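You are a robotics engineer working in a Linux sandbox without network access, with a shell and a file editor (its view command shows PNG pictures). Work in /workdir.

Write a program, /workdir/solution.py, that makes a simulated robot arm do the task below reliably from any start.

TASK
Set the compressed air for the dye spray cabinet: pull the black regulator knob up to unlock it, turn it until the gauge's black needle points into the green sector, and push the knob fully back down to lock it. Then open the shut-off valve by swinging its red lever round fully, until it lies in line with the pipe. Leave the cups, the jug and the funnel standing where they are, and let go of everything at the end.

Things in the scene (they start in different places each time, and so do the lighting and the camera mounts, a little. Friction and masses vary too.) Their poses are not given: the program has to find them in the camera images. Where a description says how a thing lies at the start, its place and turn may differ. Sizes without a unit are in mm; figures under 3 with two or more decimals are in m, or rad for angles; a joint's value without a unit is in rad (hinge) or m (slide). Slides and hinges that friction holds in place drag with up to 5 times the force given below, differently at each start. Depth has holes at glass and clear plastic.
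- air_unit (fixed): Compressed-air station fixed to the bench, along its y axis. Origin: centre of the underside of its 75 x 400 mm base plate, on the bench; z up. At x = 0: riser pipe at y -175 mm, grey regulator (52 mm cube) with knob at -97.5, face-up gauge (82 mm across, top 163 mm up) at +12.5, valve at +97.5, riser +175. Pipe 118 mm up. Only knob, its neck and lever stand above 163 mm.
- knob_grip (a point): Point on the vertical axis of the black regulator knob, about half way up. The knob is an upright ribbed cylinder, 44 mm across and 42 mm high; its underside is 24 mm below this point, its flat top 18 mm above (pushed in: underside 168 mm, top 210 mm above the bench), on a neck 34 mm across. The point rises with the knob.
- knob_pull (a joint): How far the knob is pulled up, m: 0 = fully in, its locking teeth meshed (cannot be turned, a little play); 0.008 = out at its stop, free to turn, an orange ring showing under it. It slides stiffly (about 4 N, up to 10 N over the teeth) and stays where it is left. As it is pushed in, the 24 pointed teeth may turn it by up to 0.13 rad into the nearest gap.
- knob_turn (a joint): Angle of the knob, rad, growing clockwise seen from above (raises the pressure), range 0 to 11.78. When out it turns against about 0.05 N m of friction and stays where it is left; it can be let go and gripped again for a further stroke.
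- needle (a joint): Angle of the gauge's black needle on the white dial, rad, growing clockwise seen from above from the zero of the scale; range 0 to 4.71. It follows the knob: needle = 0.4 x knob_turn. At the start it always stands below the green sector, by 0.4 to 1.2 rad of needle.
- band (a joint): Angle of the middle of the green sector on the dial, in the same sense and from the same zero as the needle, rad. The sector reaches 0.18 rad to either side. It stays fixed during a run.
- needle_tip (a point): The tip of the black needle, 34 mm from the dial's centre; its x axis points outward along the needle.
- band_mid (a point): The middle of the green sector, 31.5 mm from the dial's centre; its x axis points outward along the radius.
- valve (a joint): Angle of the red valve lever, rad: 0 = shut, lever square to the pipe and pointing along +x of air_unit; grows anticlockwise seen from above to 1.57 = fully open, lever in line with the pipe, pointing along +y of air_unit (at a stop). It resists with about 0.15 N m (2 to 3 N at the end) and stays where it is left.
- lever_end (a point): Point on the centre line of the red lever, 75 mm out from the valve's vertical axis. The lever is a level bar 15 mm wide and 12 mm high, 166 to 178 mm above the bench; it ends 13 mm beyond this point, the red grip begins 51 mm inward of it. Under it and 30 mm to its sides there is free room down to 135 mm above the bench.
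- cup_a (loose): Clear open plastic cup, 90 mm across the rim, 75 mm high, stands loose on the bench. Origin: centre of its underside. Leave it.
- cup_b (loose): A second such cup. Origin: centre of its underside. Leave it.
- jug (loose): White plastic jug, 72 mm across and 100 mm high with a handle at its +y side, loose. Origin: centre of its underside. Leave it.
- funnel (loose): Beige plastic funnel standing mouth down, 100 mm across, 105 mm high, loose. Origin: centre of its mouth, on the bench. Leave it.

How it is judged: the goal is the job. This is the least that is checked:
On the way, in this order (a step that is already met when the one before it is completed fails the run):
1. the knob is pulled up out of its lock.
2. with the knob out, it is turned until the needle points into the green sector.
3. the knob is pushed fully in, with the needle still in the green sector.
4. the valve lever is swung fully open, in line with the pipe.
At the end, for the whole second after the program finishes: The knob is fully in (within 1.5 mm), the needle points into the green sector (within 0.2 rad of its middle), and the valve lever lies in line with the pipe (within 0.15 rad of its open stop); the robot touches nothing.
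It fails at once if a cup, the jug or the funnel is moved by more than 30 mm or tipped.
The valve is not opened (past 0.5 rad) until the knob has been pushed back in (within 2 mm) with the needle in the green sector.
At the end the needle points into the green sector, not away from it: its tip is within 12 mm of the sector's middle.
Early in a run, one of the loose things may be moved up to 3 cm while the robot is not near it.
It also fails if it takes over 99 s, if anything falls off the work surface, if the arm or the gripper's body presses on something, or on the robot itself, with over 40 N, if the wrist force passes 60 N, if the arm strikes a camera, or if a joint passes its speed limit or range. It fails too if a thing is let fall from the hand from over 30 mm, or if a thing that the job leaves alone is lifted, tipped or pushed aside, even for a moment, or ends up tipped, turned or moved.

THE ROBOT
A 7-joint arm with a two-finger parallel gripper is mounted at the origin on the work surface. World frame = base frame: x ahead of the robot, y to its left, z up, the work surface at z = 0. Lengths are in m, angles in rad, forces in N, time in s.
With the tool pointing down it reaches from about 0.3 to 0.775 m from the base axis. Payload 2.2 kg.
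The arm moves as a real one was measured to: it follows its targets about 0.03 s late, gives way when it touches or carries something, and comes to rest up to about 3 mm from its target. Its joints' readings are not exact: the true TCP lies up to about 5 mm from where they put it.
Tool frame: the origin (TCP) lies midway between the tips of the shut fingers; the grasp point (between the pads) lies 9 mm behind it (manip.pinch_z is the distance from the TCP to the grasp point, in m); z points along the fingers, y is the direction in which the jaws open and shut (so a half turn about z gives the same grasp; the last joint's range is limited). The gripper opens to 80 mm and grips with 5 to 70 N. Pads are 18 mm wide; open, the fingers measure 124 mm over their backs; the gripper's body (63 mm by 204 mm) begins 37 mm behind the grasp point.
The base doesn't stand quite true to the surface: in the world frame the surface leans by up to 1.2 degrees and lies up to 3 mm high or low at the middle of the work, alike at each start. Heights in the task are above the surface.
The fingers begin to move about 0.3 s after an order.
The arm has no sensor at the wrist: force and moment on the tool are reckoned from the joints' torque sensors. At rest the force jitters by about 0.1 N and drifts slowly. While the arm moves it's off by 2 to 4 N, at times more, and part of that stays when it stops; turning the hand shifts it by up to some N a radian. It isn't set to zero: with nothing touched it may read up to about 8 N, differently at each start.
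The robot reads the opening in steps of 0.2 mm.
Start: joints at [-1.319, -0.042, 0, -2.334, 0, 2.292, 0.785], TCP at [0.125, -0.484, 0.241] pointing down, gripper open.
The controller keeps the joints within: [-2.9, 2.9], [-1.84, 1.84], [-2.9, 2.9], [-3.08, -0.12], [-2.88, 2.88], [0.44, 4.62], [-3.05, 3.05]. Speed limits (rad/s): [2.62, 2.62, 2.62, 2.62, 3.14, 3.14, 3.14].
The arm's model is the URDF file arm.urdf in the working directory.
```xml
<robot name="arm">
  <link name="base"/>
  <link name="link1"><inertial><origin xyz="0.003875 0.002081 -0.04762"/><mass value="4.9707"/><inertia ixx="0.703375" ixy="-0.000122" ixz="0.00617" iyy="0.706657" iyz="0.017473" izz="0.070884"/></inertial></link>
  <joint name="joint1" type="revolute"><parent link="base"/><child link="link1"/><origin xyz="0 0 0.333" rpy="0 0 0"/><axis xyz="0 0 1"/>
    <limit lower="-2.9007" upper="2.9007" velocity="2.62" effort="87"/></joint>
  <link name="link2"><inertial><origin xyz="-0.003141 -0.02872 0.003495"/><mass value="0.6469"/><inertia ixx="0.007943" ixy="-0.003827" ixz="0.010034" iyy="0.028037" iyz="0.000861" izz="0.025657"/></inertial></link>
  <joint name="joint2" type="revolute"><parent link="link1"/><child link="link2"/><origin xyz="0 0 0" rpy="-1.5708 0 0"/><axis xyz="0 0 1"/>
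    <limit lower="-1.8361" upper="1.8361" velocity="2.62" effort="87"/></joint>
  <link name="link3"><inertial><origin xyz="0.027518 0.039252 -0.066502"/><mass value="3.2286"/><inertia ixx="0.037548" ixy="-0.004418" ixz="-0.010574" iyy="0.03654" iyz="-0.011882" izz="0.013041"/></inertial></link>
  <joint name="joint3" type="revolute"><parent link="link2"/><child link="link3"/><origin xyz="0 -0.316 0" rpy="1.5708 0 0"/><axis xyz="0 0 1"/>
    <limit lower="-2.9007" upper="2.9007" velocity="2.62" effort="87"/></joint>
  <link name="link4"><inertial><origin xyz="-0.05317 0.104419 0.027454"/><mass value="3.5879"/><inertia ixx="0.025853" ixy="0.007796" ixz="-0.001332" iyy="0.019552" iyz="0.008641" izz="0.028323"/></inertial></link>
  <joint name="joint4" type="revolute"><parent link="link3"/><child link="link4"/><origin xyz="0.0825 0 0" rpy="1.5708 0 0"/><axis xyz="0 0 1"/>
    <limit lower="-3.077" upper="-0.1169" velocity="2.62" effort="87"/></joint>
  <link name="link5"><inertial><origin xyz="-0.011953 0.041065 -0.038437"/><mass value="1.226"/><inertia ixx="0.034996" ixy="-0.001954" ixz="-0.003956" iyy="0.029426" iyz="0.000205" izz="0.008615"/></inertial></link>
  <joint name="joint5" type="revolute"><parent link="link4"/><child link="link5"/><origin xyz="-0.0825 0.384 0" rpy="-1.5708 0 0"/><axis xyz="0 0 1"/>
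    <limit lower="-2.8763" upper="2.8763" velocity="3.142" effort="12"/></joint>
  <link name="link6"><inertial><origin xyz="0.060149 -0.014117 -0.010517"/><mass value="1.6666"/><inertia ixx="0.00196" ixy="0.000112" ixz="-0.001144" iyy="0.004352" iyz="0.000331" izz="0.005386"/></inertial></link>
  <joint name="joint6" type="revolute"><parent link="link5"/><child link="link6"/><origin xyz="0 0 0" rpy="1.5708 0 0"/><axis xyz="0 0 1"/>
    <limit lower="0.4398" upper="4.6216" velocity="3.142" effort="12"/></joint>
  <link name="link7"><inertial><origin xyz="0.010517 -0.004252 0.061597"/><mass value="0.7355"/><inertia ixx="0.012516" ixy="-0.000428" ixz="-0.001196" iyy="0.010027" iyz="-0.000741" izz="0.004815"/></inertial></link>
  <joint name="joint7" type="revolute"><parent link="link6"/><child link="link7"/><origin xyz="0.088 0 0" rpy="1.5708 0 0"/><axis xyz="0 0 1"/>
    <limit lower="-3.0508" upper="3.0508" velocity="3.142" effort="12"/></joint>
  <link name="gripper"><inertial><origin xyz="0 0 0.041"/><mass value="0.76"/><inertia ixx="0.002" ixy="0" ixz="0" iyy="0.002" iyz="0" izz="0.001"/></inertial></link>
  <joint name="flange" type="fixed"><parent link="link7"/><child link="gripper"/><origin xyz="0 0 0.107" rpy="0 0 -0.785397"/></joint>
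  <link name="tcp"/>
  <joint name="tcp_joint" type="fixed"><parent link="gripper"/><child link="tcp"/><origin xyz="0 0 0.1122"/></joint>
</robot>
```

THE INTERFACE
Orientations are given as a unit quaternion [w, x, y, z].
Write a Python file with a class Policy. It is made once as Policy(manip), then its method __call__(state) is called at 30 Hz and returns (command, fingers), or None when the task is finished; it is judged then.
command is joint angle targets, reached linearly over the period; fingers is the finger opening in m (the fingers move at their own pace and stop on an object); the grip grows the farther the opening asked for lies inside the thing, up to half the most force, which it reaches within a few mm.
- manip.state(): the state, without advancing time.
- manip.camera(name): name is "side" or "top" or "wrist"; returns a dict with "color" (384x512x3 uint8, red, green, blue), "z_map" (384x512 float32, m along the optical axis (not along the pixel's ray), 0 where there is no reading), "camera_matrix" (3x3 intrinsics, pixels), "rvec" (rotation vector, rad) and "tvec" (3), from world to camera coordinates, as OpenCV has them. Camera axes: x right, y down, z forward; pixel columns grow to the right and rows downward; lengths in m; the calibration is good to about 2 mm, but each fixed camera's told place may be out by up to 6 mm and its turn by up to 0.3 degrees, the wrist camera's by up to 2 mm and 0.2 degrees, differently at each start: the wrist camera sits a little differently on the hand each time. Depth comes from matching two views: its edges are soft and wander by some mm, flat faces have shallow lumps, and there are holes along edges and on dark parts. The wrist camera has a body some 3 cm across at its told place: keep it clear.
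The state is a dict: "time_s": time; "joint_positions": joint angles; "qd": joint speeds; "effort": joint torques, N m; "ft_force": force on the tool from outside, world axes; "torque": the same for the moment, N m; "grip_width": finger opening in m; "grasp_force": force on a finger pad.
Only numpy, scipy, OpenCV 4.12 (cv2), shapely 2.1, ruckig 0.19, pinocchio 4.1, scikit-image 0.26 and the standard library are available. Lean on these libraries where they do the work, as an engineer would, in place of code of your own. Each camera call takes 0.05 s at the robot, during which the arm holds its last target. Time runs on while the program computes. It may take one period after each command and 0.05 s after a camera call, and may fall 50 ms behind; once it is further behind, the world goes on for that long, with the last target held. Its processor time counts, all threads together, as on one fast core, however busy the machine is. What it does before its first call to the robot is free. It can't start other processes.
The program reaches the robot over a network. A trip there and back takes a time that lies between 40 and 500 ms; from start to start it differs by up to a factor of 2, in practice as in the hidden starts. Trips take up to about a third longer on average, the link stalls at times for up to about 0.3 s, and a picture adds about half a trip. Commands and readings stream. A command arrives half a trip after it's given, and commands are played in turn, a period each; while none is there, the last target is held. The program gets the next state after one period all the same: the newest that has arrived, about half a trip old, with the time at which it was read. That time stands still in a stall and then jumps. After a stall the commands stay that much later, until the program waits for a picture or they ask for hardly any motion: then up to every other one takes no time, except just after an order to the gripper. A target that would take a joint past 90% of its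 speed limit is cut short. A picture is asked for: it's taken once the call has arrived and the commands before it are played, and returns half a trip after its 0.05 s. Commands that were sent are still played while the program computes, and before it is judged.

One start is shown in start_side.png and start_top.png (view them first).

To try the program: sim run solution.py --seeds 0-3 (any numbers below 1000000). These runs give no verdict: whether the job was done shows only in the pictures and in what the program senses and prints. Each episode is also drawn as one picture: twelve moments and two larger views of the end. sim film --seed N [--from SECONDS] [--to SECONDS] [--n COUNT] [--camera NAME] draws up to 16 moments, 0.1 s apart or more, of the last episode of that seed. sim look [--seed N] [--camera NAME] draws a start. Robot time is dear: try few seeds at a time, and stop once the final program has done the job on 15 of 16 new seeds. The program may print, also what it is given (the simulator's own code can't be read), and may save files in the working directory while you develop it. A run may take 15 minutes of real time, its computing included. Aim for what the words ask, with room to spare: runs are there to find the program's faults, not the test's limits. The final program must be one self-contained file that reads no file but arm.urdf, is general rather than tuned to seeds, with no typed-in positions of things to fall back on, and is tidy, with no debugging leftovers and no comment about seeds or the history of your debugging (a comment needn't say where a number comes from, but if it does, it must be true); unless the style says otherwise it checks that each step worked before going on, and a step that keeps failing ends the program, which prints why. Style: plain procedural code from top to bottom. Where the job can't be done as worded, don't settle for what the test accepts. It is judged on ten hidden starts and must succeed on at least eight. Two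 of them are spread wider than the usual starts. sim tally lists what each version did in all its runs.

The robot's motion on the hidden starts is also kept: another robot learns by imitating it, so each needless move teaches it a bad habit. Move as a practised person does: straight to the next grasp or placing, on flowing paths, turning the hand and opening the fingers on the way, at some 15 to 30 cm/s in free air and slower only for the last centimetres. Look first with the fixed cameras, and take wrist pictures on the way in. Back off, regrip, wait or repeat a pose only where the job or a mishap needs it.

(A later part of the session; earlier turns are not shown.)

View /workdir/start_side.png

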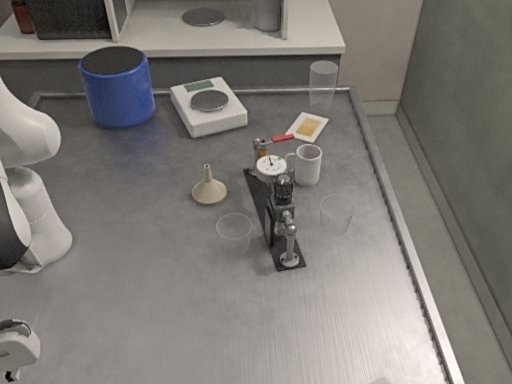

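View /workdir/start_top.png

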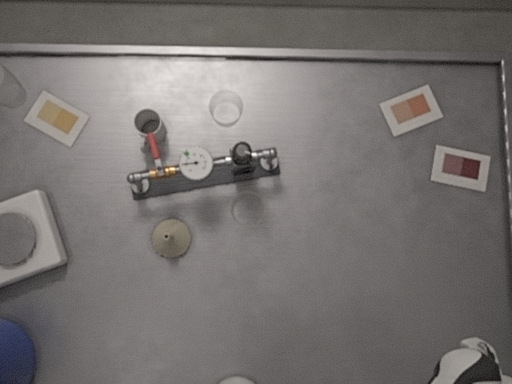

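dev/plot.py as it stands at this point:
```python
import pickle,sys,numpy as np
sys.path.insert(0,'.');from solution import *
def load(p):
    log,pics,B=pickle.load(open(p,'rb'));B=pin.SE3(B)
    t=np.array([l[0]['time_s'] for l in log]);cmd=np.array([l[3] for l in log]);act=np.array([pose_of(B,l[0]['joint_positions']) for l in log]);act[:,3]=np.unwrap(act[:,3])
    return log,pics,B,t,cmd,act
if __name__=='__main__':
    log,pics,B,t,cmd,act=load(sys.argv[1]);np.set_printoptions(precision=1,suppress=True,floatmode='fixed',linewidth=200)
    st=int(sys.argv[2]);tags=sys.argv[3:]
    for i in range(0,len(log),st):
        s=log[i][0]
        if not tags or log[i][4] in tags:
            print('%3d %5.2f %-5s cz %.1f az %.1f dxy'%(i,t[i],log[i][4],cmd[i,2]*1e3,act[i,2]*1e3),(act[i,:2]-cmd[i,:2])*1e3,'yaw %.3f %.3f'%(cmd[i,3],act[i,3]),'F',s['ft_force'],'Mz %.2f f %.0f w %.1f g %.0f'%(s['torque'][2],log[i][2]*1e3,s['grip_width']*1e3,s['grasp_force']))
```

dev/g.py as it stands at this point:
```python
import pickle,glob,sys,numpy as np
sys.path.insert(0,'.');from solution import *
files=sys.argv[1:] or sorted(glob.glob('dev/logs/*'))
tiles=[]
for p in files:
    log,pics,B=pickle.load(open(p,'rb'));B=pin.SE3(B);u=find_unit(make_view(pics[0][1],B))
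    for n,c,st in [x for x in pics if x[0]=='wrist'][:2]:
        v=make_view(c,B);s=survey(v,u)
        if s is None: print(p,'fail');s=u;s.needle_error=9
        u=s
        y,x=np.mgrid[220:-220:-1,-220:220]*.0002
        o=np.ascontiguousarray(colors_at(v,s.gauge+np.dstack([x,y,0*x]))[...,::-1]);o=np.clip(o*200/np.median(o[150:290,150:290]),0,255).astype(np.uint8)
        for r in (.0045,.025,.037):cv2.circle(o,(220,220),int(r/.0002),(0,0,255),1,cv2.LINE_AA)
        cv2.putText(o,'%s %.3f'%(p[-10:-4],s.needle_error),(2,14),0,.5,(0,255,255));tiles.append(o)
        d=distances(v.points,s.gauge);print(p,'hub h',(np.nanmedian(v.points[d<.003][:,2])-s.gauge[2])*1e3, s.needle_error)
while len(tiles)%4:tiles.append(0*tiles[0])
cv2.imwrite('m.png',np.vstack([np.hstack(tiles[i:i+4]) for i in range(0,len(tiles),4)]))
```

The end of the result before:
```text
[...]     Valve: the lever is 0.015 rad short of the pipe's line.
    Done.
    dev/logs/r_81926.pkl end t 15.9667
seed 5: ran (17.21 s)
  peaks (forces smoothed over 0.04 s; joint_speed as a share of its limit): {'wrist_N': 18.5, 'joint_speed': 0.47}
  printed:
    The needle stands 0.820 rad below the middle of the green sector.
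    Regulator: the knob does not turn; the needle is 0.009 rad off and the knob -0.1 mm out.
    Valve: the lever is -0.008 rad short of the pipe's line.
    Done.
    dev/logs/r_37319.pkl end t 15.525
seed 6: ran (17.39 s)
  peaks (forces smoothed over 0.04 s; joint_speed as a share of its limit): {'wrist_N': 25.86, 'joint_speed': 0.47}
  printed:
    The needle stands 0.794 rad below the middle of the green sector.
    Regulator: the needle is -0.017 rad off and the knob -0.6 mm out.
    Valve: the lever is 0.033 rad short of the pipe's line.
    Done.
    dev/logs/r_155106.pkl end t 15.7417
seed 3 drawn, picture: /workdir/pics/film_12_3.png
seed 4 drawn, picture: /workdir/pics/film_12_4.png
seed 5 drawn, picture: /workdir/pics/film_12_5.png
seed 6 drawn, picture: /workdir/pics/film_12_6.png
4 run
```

```bash
cd /workdir; python3 dev/plot.py dev/logs/r_37319.pkl 2 slide turn_ let_g | cut -c1-130 | head -120; python3 dev/plot.py dev/logs/r_81926.pkl 3 slide turn_ let_g | head -70;  python3 dev/g.py
```

View /workdir/m.png

```text
136  4.98 slide cz 185.9 az 185.1 dxy [-0.5 -1.1] yaw 2.440 2.438 F [ 8.4  0.9 -5.4] Mz 1.11 f 32 w 43.5 g 35
138  5.05 slide cz 186.4 az 185.2 dxy [-0.4 -0.9] yaw 2.440 2.438 F [ 3.7 -5.7  0.5] Mz 1.15 f 32 w 43.5 g 35
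140  5.12 slide cz 187.9 az 185.2 dxy [-0.4 -0.8] yaw 2.440 2.438 F [ 3.4 -7.5  0.0] Mz 1.14 f 32 w 43.5 g 35
142  5.18 slide cz 189.5 az 185.2 dxy [-0.4 -0.8] yaw 2.440 2.438 F [ 3.5 -7.6  0.3] Mz 1.14 f 32 w 43.5 g 35
144  5.25 slide cz 191.2 az 185.2 dxy [-0.4 -0.8] yaw 2.440 2.438 F [ 3.6 -7.3  0.2] Mz 1.14 f 32 w 43.5 g 35
146  5.32 slide cz 192.9 az 185.3 dxy [-0.4 -0.8] yaw 2.440 2.438 F [ 4.2 -7.4 -2.7] Mz 1.17 f 32 w 43.5 g 35
148  5.38 slide cz 194.5 az 185.4 dxy [-0.3 -0.8] yaw 2.440 2.438 F [ 5.0 -7.2 -5.6] Mz 1.18 f 32 w 43.5 g 35
150  5.45 slide cz 196.2 az 185.7 dxy [-0.3 -0.8] yaw 2.440 2.438 F [ 5.1 -7.5 -6.6] Mz 1.22 f 32 w 43.5 g 35
152  5.51 slide cz 197.9 az 186.8 dxy [-0.3 -0.8] yaw 2.440 2.438 F [ 5.0 -8.3 -6.8] Mz 1.23 f 32 w 43.5 g 35
154  5.58 slide cz 199.5 az 189.0 dxy [-0.3 -0.8] yaw 2.440 2.438 F [ 5.3 -8.1 -7.3] Mz 1.28 f 32 w 43.5 g 35
156  5.65 slide cz 201.2 az 191.3 dxy [-0.3 -0.8] yaw 2.440 2.438 F [ 4.8 -8.5 -7.4] Mz 1.22 f 32 w 43.5 g 35
158  5.72 slide cz 202.7 az 193.1 dxy [-0.3 -0.8] yaw 2.440 2.438 F [ 5.3 -8.6 -6.8] Mz 1.34 f 32 w 43.5 g 35
160  5.78 slide cz 203.4 az 193.5 dxy [-0.3 -0.8] yaw 2.440 2.438 F [  7.2  -9.3 -12.4] Mz 1.31 f 32 w 43.5 g 35
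162  5.85 slide cz 203.4 az 193.5 dxy [-0.3 -0.8] yaw 2.440 2.438 F [  7.6  -8.9 -13.3] Mz 1.31 f 32 w 43.5 g 35
164  5.92 turn_ cz 203.4 az 193.6 dxy [-0.3 -0.8] yaw 2.439 2.438 F [  9.0  -8.5 -16.9] Mz 1.31 f 32 w 43.5 g 35
166  5.98 turn_ cz 203.4 az 193.7 dxy [-0.3 -0.8] yaw 2.427 2.438 F [  9.1  -8.3 -17.6] Mz 1.32 f 32 w 43.5 g 35
168  6.05 turn_ cz 203.3 az 193.6 dxy [-0.3 -0.8] yaw 2.399 2.438 F [  9.4  -8.2 -17.8] Mz 1.33 f 32 w 43.5 g 35
170  6.12 turn_ cz 203.1 az 193.6 dxy [-0.3 -0.8] yaw 2.352 2.438 F [  9.2  -8.3 -17.7] Mz 1.35 f 32 w 43.5 g 35
172  6.17 turn_ cz 202.8 az 193.6 dxy [-0.3 -0.8] yaw 2.287 2.431 F [  9.0  -8.6 -17.7] Mz 1.40 f 32 w 43.5 g 35
174  6.25 turn_ cz 202.5 az 193.6 dxy [-0.3 -0.7] yaw 2.204 2.401 F [  9.3  -8.3 -18.4] Mz 1.40 f 32 w 43.5 g 35
176  6.32 turn_ cz 202.1 az 193.7 dxy [-0.3 -0.7] yaw 2.109 2.354 F [  9.1  -7.9 -18.6] Mz 1.37 f 32 w 43.5 g 35
178  6.38 turn_ cz 201.7 az 193.6 dxy [-0.3 -0.7] yaw 2.011 2.289 F [  9.9  -7.5 -18.2] Mz 1.43 f 32 w 43.5 g 35
180  6.45 turn_ cz 201.3 az 193.6 dxy [-0.2 -0.7] yaw 1.913 2.206 F [  9.1  -5.7 -17.7] Mz 1.30 f 32 w 43.5 g 35
182  6.52 turn_ cz 200.9 az 193.6 dxy [-0.2 -0.6] yaw 1.815 2.111 F [ 10.0  -5.9 -16.5] Mz 1.59 f 32 w 43.5 g 35
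184  6.58 turn_ cz 200.5 az 193.6 dxy [-0.1 -0.6] yaw 1.717 2.013 F [  8.4  -7.7 -16.4] Mz 1.58 f 32 w 43.5 g 35
186  6.65 turn_ cz 200.2 az 193.6 dxy [-0.0 -0.6] yaw 1.619 1.915 F [  9.3  -8.6 -16.0] Mz 1.91 f 32 w 43.5 g 35
188  6.72 turn_ cz 199.8 az 193.5 dxy [ 0.0 -0.6] yaw 1.521 1.817 F [  8.8  -8.5 -15.1] Mz 1.95 f 32 w 43.5 g 35
190  6.78 turn_ cz 199.4 az 193.5 dxy [ 0.1 -0.6] yaw 1.423 1.719 F [  8.5  -8.2 -14.5] Mz 1.95 f 32 w 43.5 g 35
192  6.85 turn_ cz 199.0 az 193.5 dxy [ 0.2 -0.6] yaw 1.325 1.621 F [  7.7  -7.9 -14.7] Mz 1.84 f 32 w 43.5 g 35
194  6.92 turn_ cz 198.6 az 193.5 dxy [ 0.2 -0.6] yaw 1.227 1.523 F [  6.9  -8.0 -13.8] Mz 1.79 f 32 w 43.5 g 35
196  6.98 turn_ cz 198.2 az 193.5 dxy [ 0.3 -0.6] yaw 1.129 1.425 F [  6.2  -7.3 -13.5] Mz 1.60 f 32 w 43.5 g 35
198  7.04 turn_ cz 197.8 az 193.4 dxy [ 0.4 -0.6] yaw 1.031 1.339 F [  5.8  -7.9 -12.7] Mz 1.78 f 32 w 43.5 g 35
200  7.12 turn_ cz 197.4 az 193.4 dxy [ 0.4 -0.7] yaw 0.933 1.229 F [  5.5  -8.5 -11.5] Mz 1.88 f 32 w 43.5 g 35
202  7.18 turn_ cz 197.0 az 193.4 dxy [ 0.5 -0.7] yaw 0.835 1.131 F [  4.9  -8.9 -11.0] Mz 2.00 f 32 w 43.5 g 35
204  7.25 turn_ cz 196.6 az 193.4 dxy [ 0.5 -0.7] yaw 0.736 1.032 F [ 4.6 -9.0 -9.6] Mz 1.98 f 32 w 43.5 g 35
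206  7.32 turn_ cz 196.3 az 193.4 dxy [ 0.6 -0.8] yaw 0.640 0.934 F [ 3.8 -8.4 -9.3] Mz 1.92 f 32 w 43.5 g 35
208  7.38 turn_ cz 195.9 az 193.3 dxy [ 0.6 -0.8] yaw 0.553 0.836 F [ 5.0 -8.6 -9.1] Mz 1.87 f 32 w 43.5 g 35
210  7.45 turn_ cz 195.6 az 193.3 dxy [ 0.7 -0.9] yaw 0.484 0.738 F [ 3.2 -8.0 -8.1] Mz 1.79 f 32 w 43.5 g 35
212  7.51 turn_ cz 195.4 az 193.3 dxy [ 0.7 -0.9] yaw 0.433 0.654 F [ 4.4 -6.5 -7.4] Mz 1.38 f 32 w 43.5 g 35
214  7.58 turn_ cz 195.3 az 193.3 dxy [ 0.8 -1.0] yaw 0.400 0.565 F [ 4.3 -7.4 -6.9] Mz 1.46 f 32 w 43.5 g 35
216  7.64 turn_ cz 195.3 az 193.2 dxy [ 0.8 -1.0] yaw 0.385 0.492 F [ 4.0 -7.6 -7.0] Mz 1.40 f 32 w 43.5 g 35
218  7.72 turn_ cz 195.2 az 193.2 dxy [ 0.8 -1.0] yaw 0.382 0.433 F [ 2.7 -8.9 -6.0] Mz 1.61 f 32 w 43.5 g 35
220  7.78 slide cz 195.2 az 193.2 dxy [ 0.8 -1.1] yaw 0.382 0.400 F [ 2.9 -8.3 -5.8] Mz 1.48 f 32 w 43.5 g 35
222  7.85 slide cz 194.7 az 193.2 dxy [ 0.8 -1.1] yaw 0.382 0.385 F [ 2.7 -7.8 -6.4] Mz 1.54 f 32 w 43.5 g 35
224  7.92 slide cz 193.3 az 193.2 dxy [ 0.8 -1.1] yaw 0.382 0.382 F [ 2.7 -7.6 -6.2] Mz 1.52 f 32 w 43.5 g 35
226  7.98 slide cz 191.6 az 193.2 dxy [ 0.8 -1.1] yaw 0.382 0.382 F [ 2.5 -7.6 -6.0] Mz 1.52 f 32 w 43.5 g 35
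228  8.05 slide cz 189.9 az 193.2 dxy [ 0.8 -1.2] yaw 0.382 0.382 F [ 2.0 -7.7 -4.6] Mz 1.51 f 32 w 43.5 g 35
230  8.12 slide cz 188.3 az 193.1 dxy [ 0.8 -1.1] yaw 0.382 0.382 F [ 0.9 -7.7 -1.7] Mz 1.50 f 32 w 43.5 g 35
232  8.18 slide cz 186.6 az 193.0 dxy [ 0.8 -1.1] yaw 0.382 0.382 F [-0.3 -7.8  1.5] Mz 1.50 f 32 w 43.5 g 35
234  8.25 slide cz 184.9 az 192.9 dxy [ 0.8 -1.1] yaw 0.382 0.382 F [-1.1 -7.5  3.5] Mz 1.48 f 32 w 43.5 g 35
236  8.32 slide cz 183.3 az 192.1 dxy [ 0.8 -1.1] yaw 0.382 0.382 F [-0.6 -7.6  4.0] Mz 1.48 f 32 w 43.5 g 35
238  8.38 slide cz 181.6 az 190.3 dxy [ 0.9 -1.1] yaw 0.382 0.382 F [-0.3 -8.0  3.8] Mz 1.50 f 32 w 43.5 g 35
240  8.44 slide cz 179.9 az 188.4 dxy [ 0.9 -1.1] yaw 0.382 0.382 F [-0.2 -7.7  3.9] Mz 1.39 f 32 w 43.5 g 35
242  8.52 slide cz 178.3 az 186.1 dxy [ 0.9 -1.1] yaw 0.382 0.382 F [-0.1 -7.6  4.6] Mz 1.27 f 32 w 43.5 g 35
244  8.57 slide cz 177.1 az 184.9 dxy [ 0.9 -1.1] yaw 0.382 0.382 F [-0.2 -7.3  5.7] Mz 1.15 f 32 w 43.5 g 35
246  8.64 slide cz 176.9 az 184.7 dxy [ 0.9 -1.1] yaw 0.382 0.382 F [-2.4 -7.5 10.1] Mz 1.19 f 32 w 43.5 g 35
248  8.72 let_g cz 176.9 az 184.7 dxy [ 0.9 -1.1] yaw 0.382 0.381 F [-2.6 -7.5 12.6] Mz 1.19 f 66 w 43.5 g 35
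250  8.78 let_g cz 177.9 az 184.6 dxy [ 0.8 -1.0] yaw 0.382 0.381 F [-4.0 -7.4 15.3] Mz 1.19 f 66 w 43.5 g 35
252  8.85 let_g cz 180.6 az 184.6 dxy [ 0.5 -0.6] yaw 0.382 0.381 F [-3.8 -7.7 15.4] Mz 1.20 f 66 w 43.5 g 35
254  8.92 let_g cz 183.2 az 184.6 dxy [ 0.1 -0.1] yaw 0.382 0.382 F [-3.9 -7.5 15.3] Mz 1.21 f 66 w 43.5 g 35
256  8.98 let_g cz 184.2 az 184.6 dxy [ 0.0 -0.0] yaw 0.382 0.381 F [-3.4 -7.5 13.8] Mz 1.20 f 66 w 43.5 g 35
258  9.04 let_g cz 184.2 az 184.8 dxy [0.1 0.0] yaw 0.382 0.382 F [-2.9 -7.4  9.7] Mz 1.19 f 66 w 43.5 g 35
260  9.12 let_g cz 184.2 az 184.9 dxy [ 0.1 -0.0] yaw 0.382 0.381 F [-2.0 -6.7  5.3] Mz 1.16 f 66 w 43.5 g 35
262  9.18 let_g cz 184.2 az 185.0 dxy [ 0.1 -0.0] yaw 0.382 0.381 F [-0.4 -6.0  1.7] Mz 1.17 f 66 w 44.0 g 3
406 14.26 let_g cz 166.0 az 164.6 dxy [3.7 0.6] yaw 1.609 1.593 F [ 7.8 -6.4 -1.3] Mz 0.71 f 42 w 15.0 g 36
408 14.32 let_g cz 166.0 az 164.7 dxy [3.7 0.6] yaw 1.609 1.596 F [ 8.7 -5.8 -2.9] Mz 0.69 f 42 w 15.0 g 36
410 14.39 let_g cz 166.0 az 164.7 dxy [3.7 0.6] yaw 1.609 1.596 F [ 8.5 -5.9 -2.9] Mz 0.67 f 42 w 15.0 g 36
412 14.46 let_g cz 166.0 az 164.7 dxy [3.7 0.6] yaw 1.609 1.596 F [ 8.4 -5.8 -2.8] Mz 0.67 f 42 w 15.0 g 36
414 14.53 let_g cz 166.0 az 164.7 dxy [3.7 0.5] yaw 1.609 1.596 F [ 8.5 -5.9 -2.7] Mz 0.67 f 42 w 15.0 g 36
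416 14.59 let_g cz 166.0 az 164.7 dxy [3.7 0.6] yaw 1.609 1.596 F [ 8.5 -5.7 -2.7] Mz 0.67 f 42 w 15.0 g 36
418 14.66 let_g cz 166.0 az 164.7 dxy [3.8 0.6] yaw 1.609 1.596 F [ 8.5 -5.8 -2.7] Mz 0.67 f 42 w 15.0 g 36
420 14.72 let_g cz 166.0 az 164.5 dxy [3.3 0.1] yaw 1.609 1.604 F [ 2.5 -8.6  0.1] Mz 1.64 f 42 w 17.2 g 0
422 14.79 let_g cz 166.9 az 164.2 dxy [ 1.3 -0.5] yaw 1.609 1.608 F [ 1.1 -9.2  0.0] Mz 1.67 f 42 w 22.6 g 0
424 14.85 let_g cz 170.2 az 164.6 dxy [ 0.5 -0.4] yaw 1.609 1.609 F [ 1.0 -8.4  0.8] Mz 1.57 f 42 w 28.3 g 0
426 14.93 let_g cz 176.7 az 165.2 dxy [ 0.5 -0.2] yaw 1.609 1.609 F [ 1.5 -8.7  1.4] Mz 1.60 f 42 w 35.7 g 0
428 14.98 let_g cz 186.1 az 165.3 dxy [ 0.6 -0.3] yaw 1.609 1.609 F [ 1.2 -8.6  0.8] Mz 1.56 f 42 w 40.1 g 0
430 15.06 let_g cz 197.7 az 166.5 dxy [ 0.8 -0.2] yaw 1.609 1.609 F [ 0.8 -8.5 -0.2] Mz 1.50 f 42 w 41.6 g 0
432 15.12 let_g cz 209.7 az 171.0 dxy [ 1.0 -0.1] yaw 1.609 1.609 F [ 0.4 -9.3 -1.5] Mz 1.54 f 42 w 41.8 g 0
434 15.18 let_g cz 220.5 az 178.8 dxy [1.2 0.0] yaw 1.609 1.609 F [ 0.4 -7.6 -1.9] Mz 1.32 f 42 w 42.1 g 0
436 15.26 let_g cz 228.6 az 193.2 dxy [1.3 0.1] yaw 1.609 1.609 F [ 1.2 -7.0 -1.1] Mz 1.29 f 42 w 42.1 g 0
438 15.26 let_g cz 233.6 az 193.2 dxy [1.3 0.1] yaw 1.609 1.609 F [ 1.2 -7.0 -1.1] Mz 1.29 f 42 w 42.1 g 0
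440 15.39 let_g cz 235.7 az 220.4 dxy [ 0.5 -0.3] yaw 1.609 1.609 F [ 2.0 -8.4 -0.1] Mz 1.58 f 42 w 42.1 g 0
442 15.46 let_g cz 236.0 az 226.9 dxy [-0.1 -0.6] yaw 1.609 1.609 F [ 1.8 -8.3  1.6] Mz 1.57 f 42 w 42.1 g 0
141  5.25 slide cz 188.1 az 186.6 dxy [ 0.1 -0.3] yaw 2.166 2.164 F [ 3.4  6.8 -1.5] Mz 0.40 f 32 w 43.5 g 35
144  5.34 slide cz 190.4 az 186.6 dxy [ 0.1 -0.3] yaw 2.166 2.164 F [ 3.5  6.5 -2.1] Mz 0.40 f 32 w 43.5 g 35
147  5.45 slide cz 192.9 az 186.6 dxy [ 0.1 -0.3] yaw 2.166 2.164 F [ 3.4  6.7 -2.2] Mz 0.40 f 32 w 43.5 g 35
150  5.54 slide cz 195.4 az 186.7 dxy [ 0.1 -0.3] yaw 2.166 2.164 F [ 3.9  6.6 -4.3] Mz 0.40 f 32 w 43.5 g 35
153  5.65 slide cz 197.9 az 186.8 dxy [ 0.2 -0.3] yaw 2.166 2.164 F [ 5.1  6.8 -9.3] Mz 0.39 f 32 w 43.5 g 35
156  5.74 slide cz 200.4 az 186.9 dxy [ 0.2 -0.3] yaw 2.166 2.164 F [  6.2   6.9 -13.4] Mz 0.41 f 32 w 43.5 g 35
159  5.84 slide cz 202.9 az 187.4 dxy [ 0.2 -0.3] yaw 2.166 2.164 F [  6.4   7.1 -15.1] Mz 0.40 f 32 w 43.5 g 35
162  5.95 slide cz 205.4 az 190.3 dxy [ 0.2 -0.3] yaw 2.166 2.164 F [  5.0   6.6 -14.6] Mz 0.38 f 32 w 43.5 g 35
165  6.05 slide cz 207.9 az 194.0 dxy [ 0.2 -0.3] yaw 2.166 2.164 F [  6.2   7.2 -14.9] Mz 0.44 f 32 w 43.5 g 35
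168  6.14 slide cz 209.2 az 195.2 dxy [ 0.2 -0.2] yaw 2.166 2.164 F [  7.3   5.8 -20.4] Mz 0.42 f 32 w 43.5 g 35
171  6.25 turn_ cz 209.3 az 195.3 dxy [ 0.2 -0.2] yaw 2.165 2.164 F [  9.1   6.3 -23.7] Mz 0.42 f 32 w 43.5 g 35
174  6.34 turn_ cz 209.1 az 195.4 dxy [ 0.2 -0.2] yaw 2.153 2.164 F [ 10.3   6.3 -27.0] Mz 0.40 f 32 w 43.5 g 35
177  6.45 turn_ cz 208.7 az 195.4 dxy [ 0.2 -0.2] yaw 2.103 2.164 F [ 10.5   6.3 -27.5] Mz 0.39 f 32 w 43.5 g 35
180  6.55 turn_ cz 207.8 az 195.4 dxy [ 0.2 -0.2] yaw 2.012 2.162 F [ 10.2   5.4 -27.3] Mz 0.44 f 32 w 43.5 g 35
183  6.65 turn_ cz 206.5 az 195.4 dxy [ 0.2 -0.2] yaw 1.883 2.126 F [ 10.4   4.6 -26.6] Mz 0.39 f 32 w 43.5 g 35
186  6.75 turn_ cz 205.1 az 195.4 dxy [ 0.2 -0.2] yaw 1.737 2.050 F [ 11.5   4.9 -25.1] Mz 0.46 f 32 w 43.5 g 35
189  6.85 turn_ cz 203.7 az 195.3 dxy [ 0.1 -0.3] yaw 1.590 1.932 F [ 10.4   5.2 -23.0] Mz 0.47 f 32 w 43.5 g 35
192  6.95 turn_ cz 202.3 az 195.2 dxy [ 0.1 -0.3] yaw 1.443 1.788 F [  9.0   4.3 -19.8] Mz 0.41 f 32 w 43.5 g 35
195  7.05 turn_ cz 200.8 az 195.2 dxy [ 0.0 -0.4] yaw 1.296 1.641 F [  7.8   4.3 -17.1] Mz 0.40 f 32 w 43.5 g 35
198  7.15 turn_ cz 199.4 az 195.1 dxy [-0.1 -0.4] yaw 1.150 1.494 F [  8.1   3.1 -14.2] Mz 0.42 f 32 w 43.5 g 35
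201  7.25 turn_ cz 198.2 az 195.0 dxy [-0.2 -0.4] yaw 1.018 1.347 F [  7.6   3.7 -11.3] Mz 0.46 f 32 w 43.5 g 35
204  7.35 turn_ cz 197.3 az 194.9 dxy [-0.2 -0.4] yaw 0.924 1.200 F [ 6.4  4.1 -8.6] Mz 0.44 f 32 w 43.5 g 35
207  7.45 turn_ cz 196.7 az 194.9 dxy [-0.3 -0.4] yaw 0.872 1.060 F [ 4.5  2.7 -6.8] Mz 0.32 f 32 w 43.5 g 35
210  7.55 turn_ cz 196.6 az 194.8 dxy [-0.4 -0.3] yaw 0.857 0.952 F [ 3.8  2.3 -4.7] Mz 0.29 f 32 w 43.5 g 35
213  7.65 slide cz 196.6 az 194.8 dxy [-0.4 -0.3] yaw 0.857 0.885 F [ 3.5  1.6 -4.9] Mz 0.26 f 32 w 43.5 g 35
216  7.75 slide cz 195.4 az 194.8 dxy [-0.4 -0.3] yaw 0.857 0.859 F [ 3.8  1.4 -5.0] Mz 0.28 f 32 w 43.5 g 35
219  7.85 slide cz 193.0 az 194.8 dxy [-0.4 -0.3] yaw 0.857 0.857 F [ 4.1  1.4 -5.0] Mz 0.31 f 32 w 43.5 g 35
222  7.94 slide cz 190.5 az 194.7 dxy [-0.4 -0.3] yaw 0.857 0.857 F [ 4.3  1.3 -4.5] Mz 0.31 f 32 w 43.5 g 35
225  8.05 slide cz 188.0 az 194.6 dxy [-0.5 -0.3] yaw 0.857 0.857 F [ 3.6  1.6 -0.3] Mz 0.32 f 32 w 43.5 g 35
228  8.14 slide cz 185.5 az 194.4 dxy [-0.5 -0.3] yaw 0.857 0.857 F [2.3 1.5 4.1] Mz 0.31 f 32 w 43.5 g 35
231  8.25 slide cz 183.0 az 194.3 dxy [-0.5 -0.3] yaw 0.857 0.857 F [1.1 1.7 8.6] Mz 0.32 f 32 w 43.5 g 35
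234  8.35 slide cz 180.5 az 193.3 dxy [-0.6 -0.2] yaw 0.857 0.857 F [1.3 1.8 9.3] Mz 0.30 f 32 w 43.5 g 35
237  8.45 slide cz 178.0 az 190.3 dxy [-0.5 -0.2] yaw 0.857 0.857 F [1.2 1.8 9.2] Mz 0.30 f 32 w 43.5 g 35
240  8.55 slide cz 175.5 az 187.3 dxy [-0.5 -0.2] yaw 0.857 0.857 F [1.5 1.4 9.8] Mz 0.32 f 32 w 43.5 g 35
243  8.65 slide cz 174.1 az 186.1 dxy [-0.5 -0.2] yaw 0.857 0.856 F [-1.1  0.9 16.2] Mz 0.27 f 32 w 43.5 g 35
246  8.74 let_g cz 174.1 az 186.0 dxy [-0.5 -0.2] yaw 0.857 0.856 F [-1.7  0.8 17.7] Mz 0.26 f 66 w 43.5 g 35
249  8.85 let_g cz 176.5 az 185.9 dxy [-0.4 -0.2] yaw 0.857 0.856 F [-3.2  0.9 22.1] Mz 0.27 f 66 w 43.5 g 35
252  8.95 let_g cz 182.2 az 185.9 dxy [-0.2 -0.0] yaw 0.857 0.856 F [-3.4  0.8 22.7] Mz 0.27 f 66 w 43.5 g 35
255  9.05 let_g cz 185.6 az 185.9 dxy [-0.0  0.0] yaw 0.857 0.856 F [-3.0  0.9 20.8] Mz 0.27 f 66 w 43.5 g 35
258  9.15 let_g cz 185.8 az 186.2 dxy [ 0.1 -0.0] yaw 0.857 0.856 F [ 0.1  0.9 10.7] Mz 0.27 f 66 w 43.5 g 35
261  9.25 let_g cz 185.8 az 186.4 dxy [0.1 0.0] yaw 0.857 0.856 F [3.5 1.2 1.3] Mz 0.28 f 66 w 44.0 g 3
414 14.67 let_g cz 167.9 az 166.7 dxy [ 4.8 -3.0] yaw 1.344 1.316 F [13.2  0.8 -2.8] Mz -0.51 f 42 w 15.0 g 36
417 14.77 let_g cz 167.9 az 166.7 dxy [ 4.8 -3.0] yaw 1.344 1.330 F [13.3  0.2 -1.9] Mz -0.58 f 42 w 15.0 g 36
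420 14.87 let_g cz 167.9 az 166.7 dxy [ 4.8 -3.0] yaw 1.344 1.331 F [13.2  0.1 -1.4] Mz -0.60 f 42 w 15.0 g 37
423 14.97 let_g cz 167.9 az 166.7 dxy [ 4.8 -3.1] yaw 1.344 1.330 F [13.2  0.1 -1.5] Mz -0.60 f 42 w 15.0 g 37
426 15.07 let_g cz 167.9 az 166.7 dxy [ 4.8 -3.0] yaw 1.344 1.331 F [13.3  0.0 -1.6] Mz -0.60 f 42 w 15.0 g 37
429 15.17 let_g cz 167.9 az 166.5 dxy [ 4.3 -3.2] yaw 1.344 1.339 F [6.3 1.4 0.4] Mz 0.35 f 42 w 17.2 g 0
432 15.27 let_g cz 170.1 az 166.5 dxy [ 1.1 -1.0] yaw 1.344 1.346 F [ 4.8  2.9 -1.4] Mz 0.35 f 42 w 25.8 g 0
435 15.36 let_g cz 178.5 az 166.9 dxy [0.2 0.6] yaw 1.344 1.346 F [ 4.7  3.1 -0.8] Mz 0.33 f 42 w 34.9 g 0
438 15.47 let_g cz 193.6 az 167.1 dxy [ 0.6 -0.2] yaw 1.344 1.344 F [ 4.9  2.9 -0.9] Mz 0.32 f 42 w 41.3 g 0
441 15.57 let_g cz 211.6 az 170.2 dxy [ 1.0 -0.5] yaw 1.344 1.344 F [ 5.1  2.2 -2.2] Mz 0.33 f 42 w 41.8 g 0
444 15.67 let_g cz 226.8 az 182.1 dxy [ 1.2 -0.4] yaw 1.344 1.344 F [ 5.1  2.6 -2.1] Mz 0.32 f 42 w 42.1 g 0
447 15.77 let_g cz 235.5 az 202.3 dxy [ 1.2 -0.4] yaw 1.344 1.343 F [ 4.2  3.1 -0.4] Mz 0.30 f 42 w 42.1 g 0
450 15.87 let_g cz 237.8 az 222.5 dxy [ 0.6 -0.7] yaw 1.344 1.343 F [3.9 1.6 1.1] Mz 0.24 f 42 w 42.1 g 0
dev/logs/r_155106.pkl hub h 2.223886047775486 0.7941248096574203
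dev/logs/r_155106.pkl hub h 2.5042595863428163 -0.017453292519943542
dev/logs/r_37319.pkl hub h 2.028202524219286 0.8203047484373349
dev/logs/r_37319.pkl hub h 2.524845638788187 0.008726646259971549
dev/logs/r_81926.pkl hub h 2.2816447074107957 0.5585053606381858
dev/logs/r_81926.pkl hub h 2.323174010915835 0.06981317007977328
dev/logs/r_84930.pkl hub h 2.3038588174423835 0.7635815477475192
dev/logs/r_84930.pkl hub h 2.2217613157151375 0.017453292519943098
```

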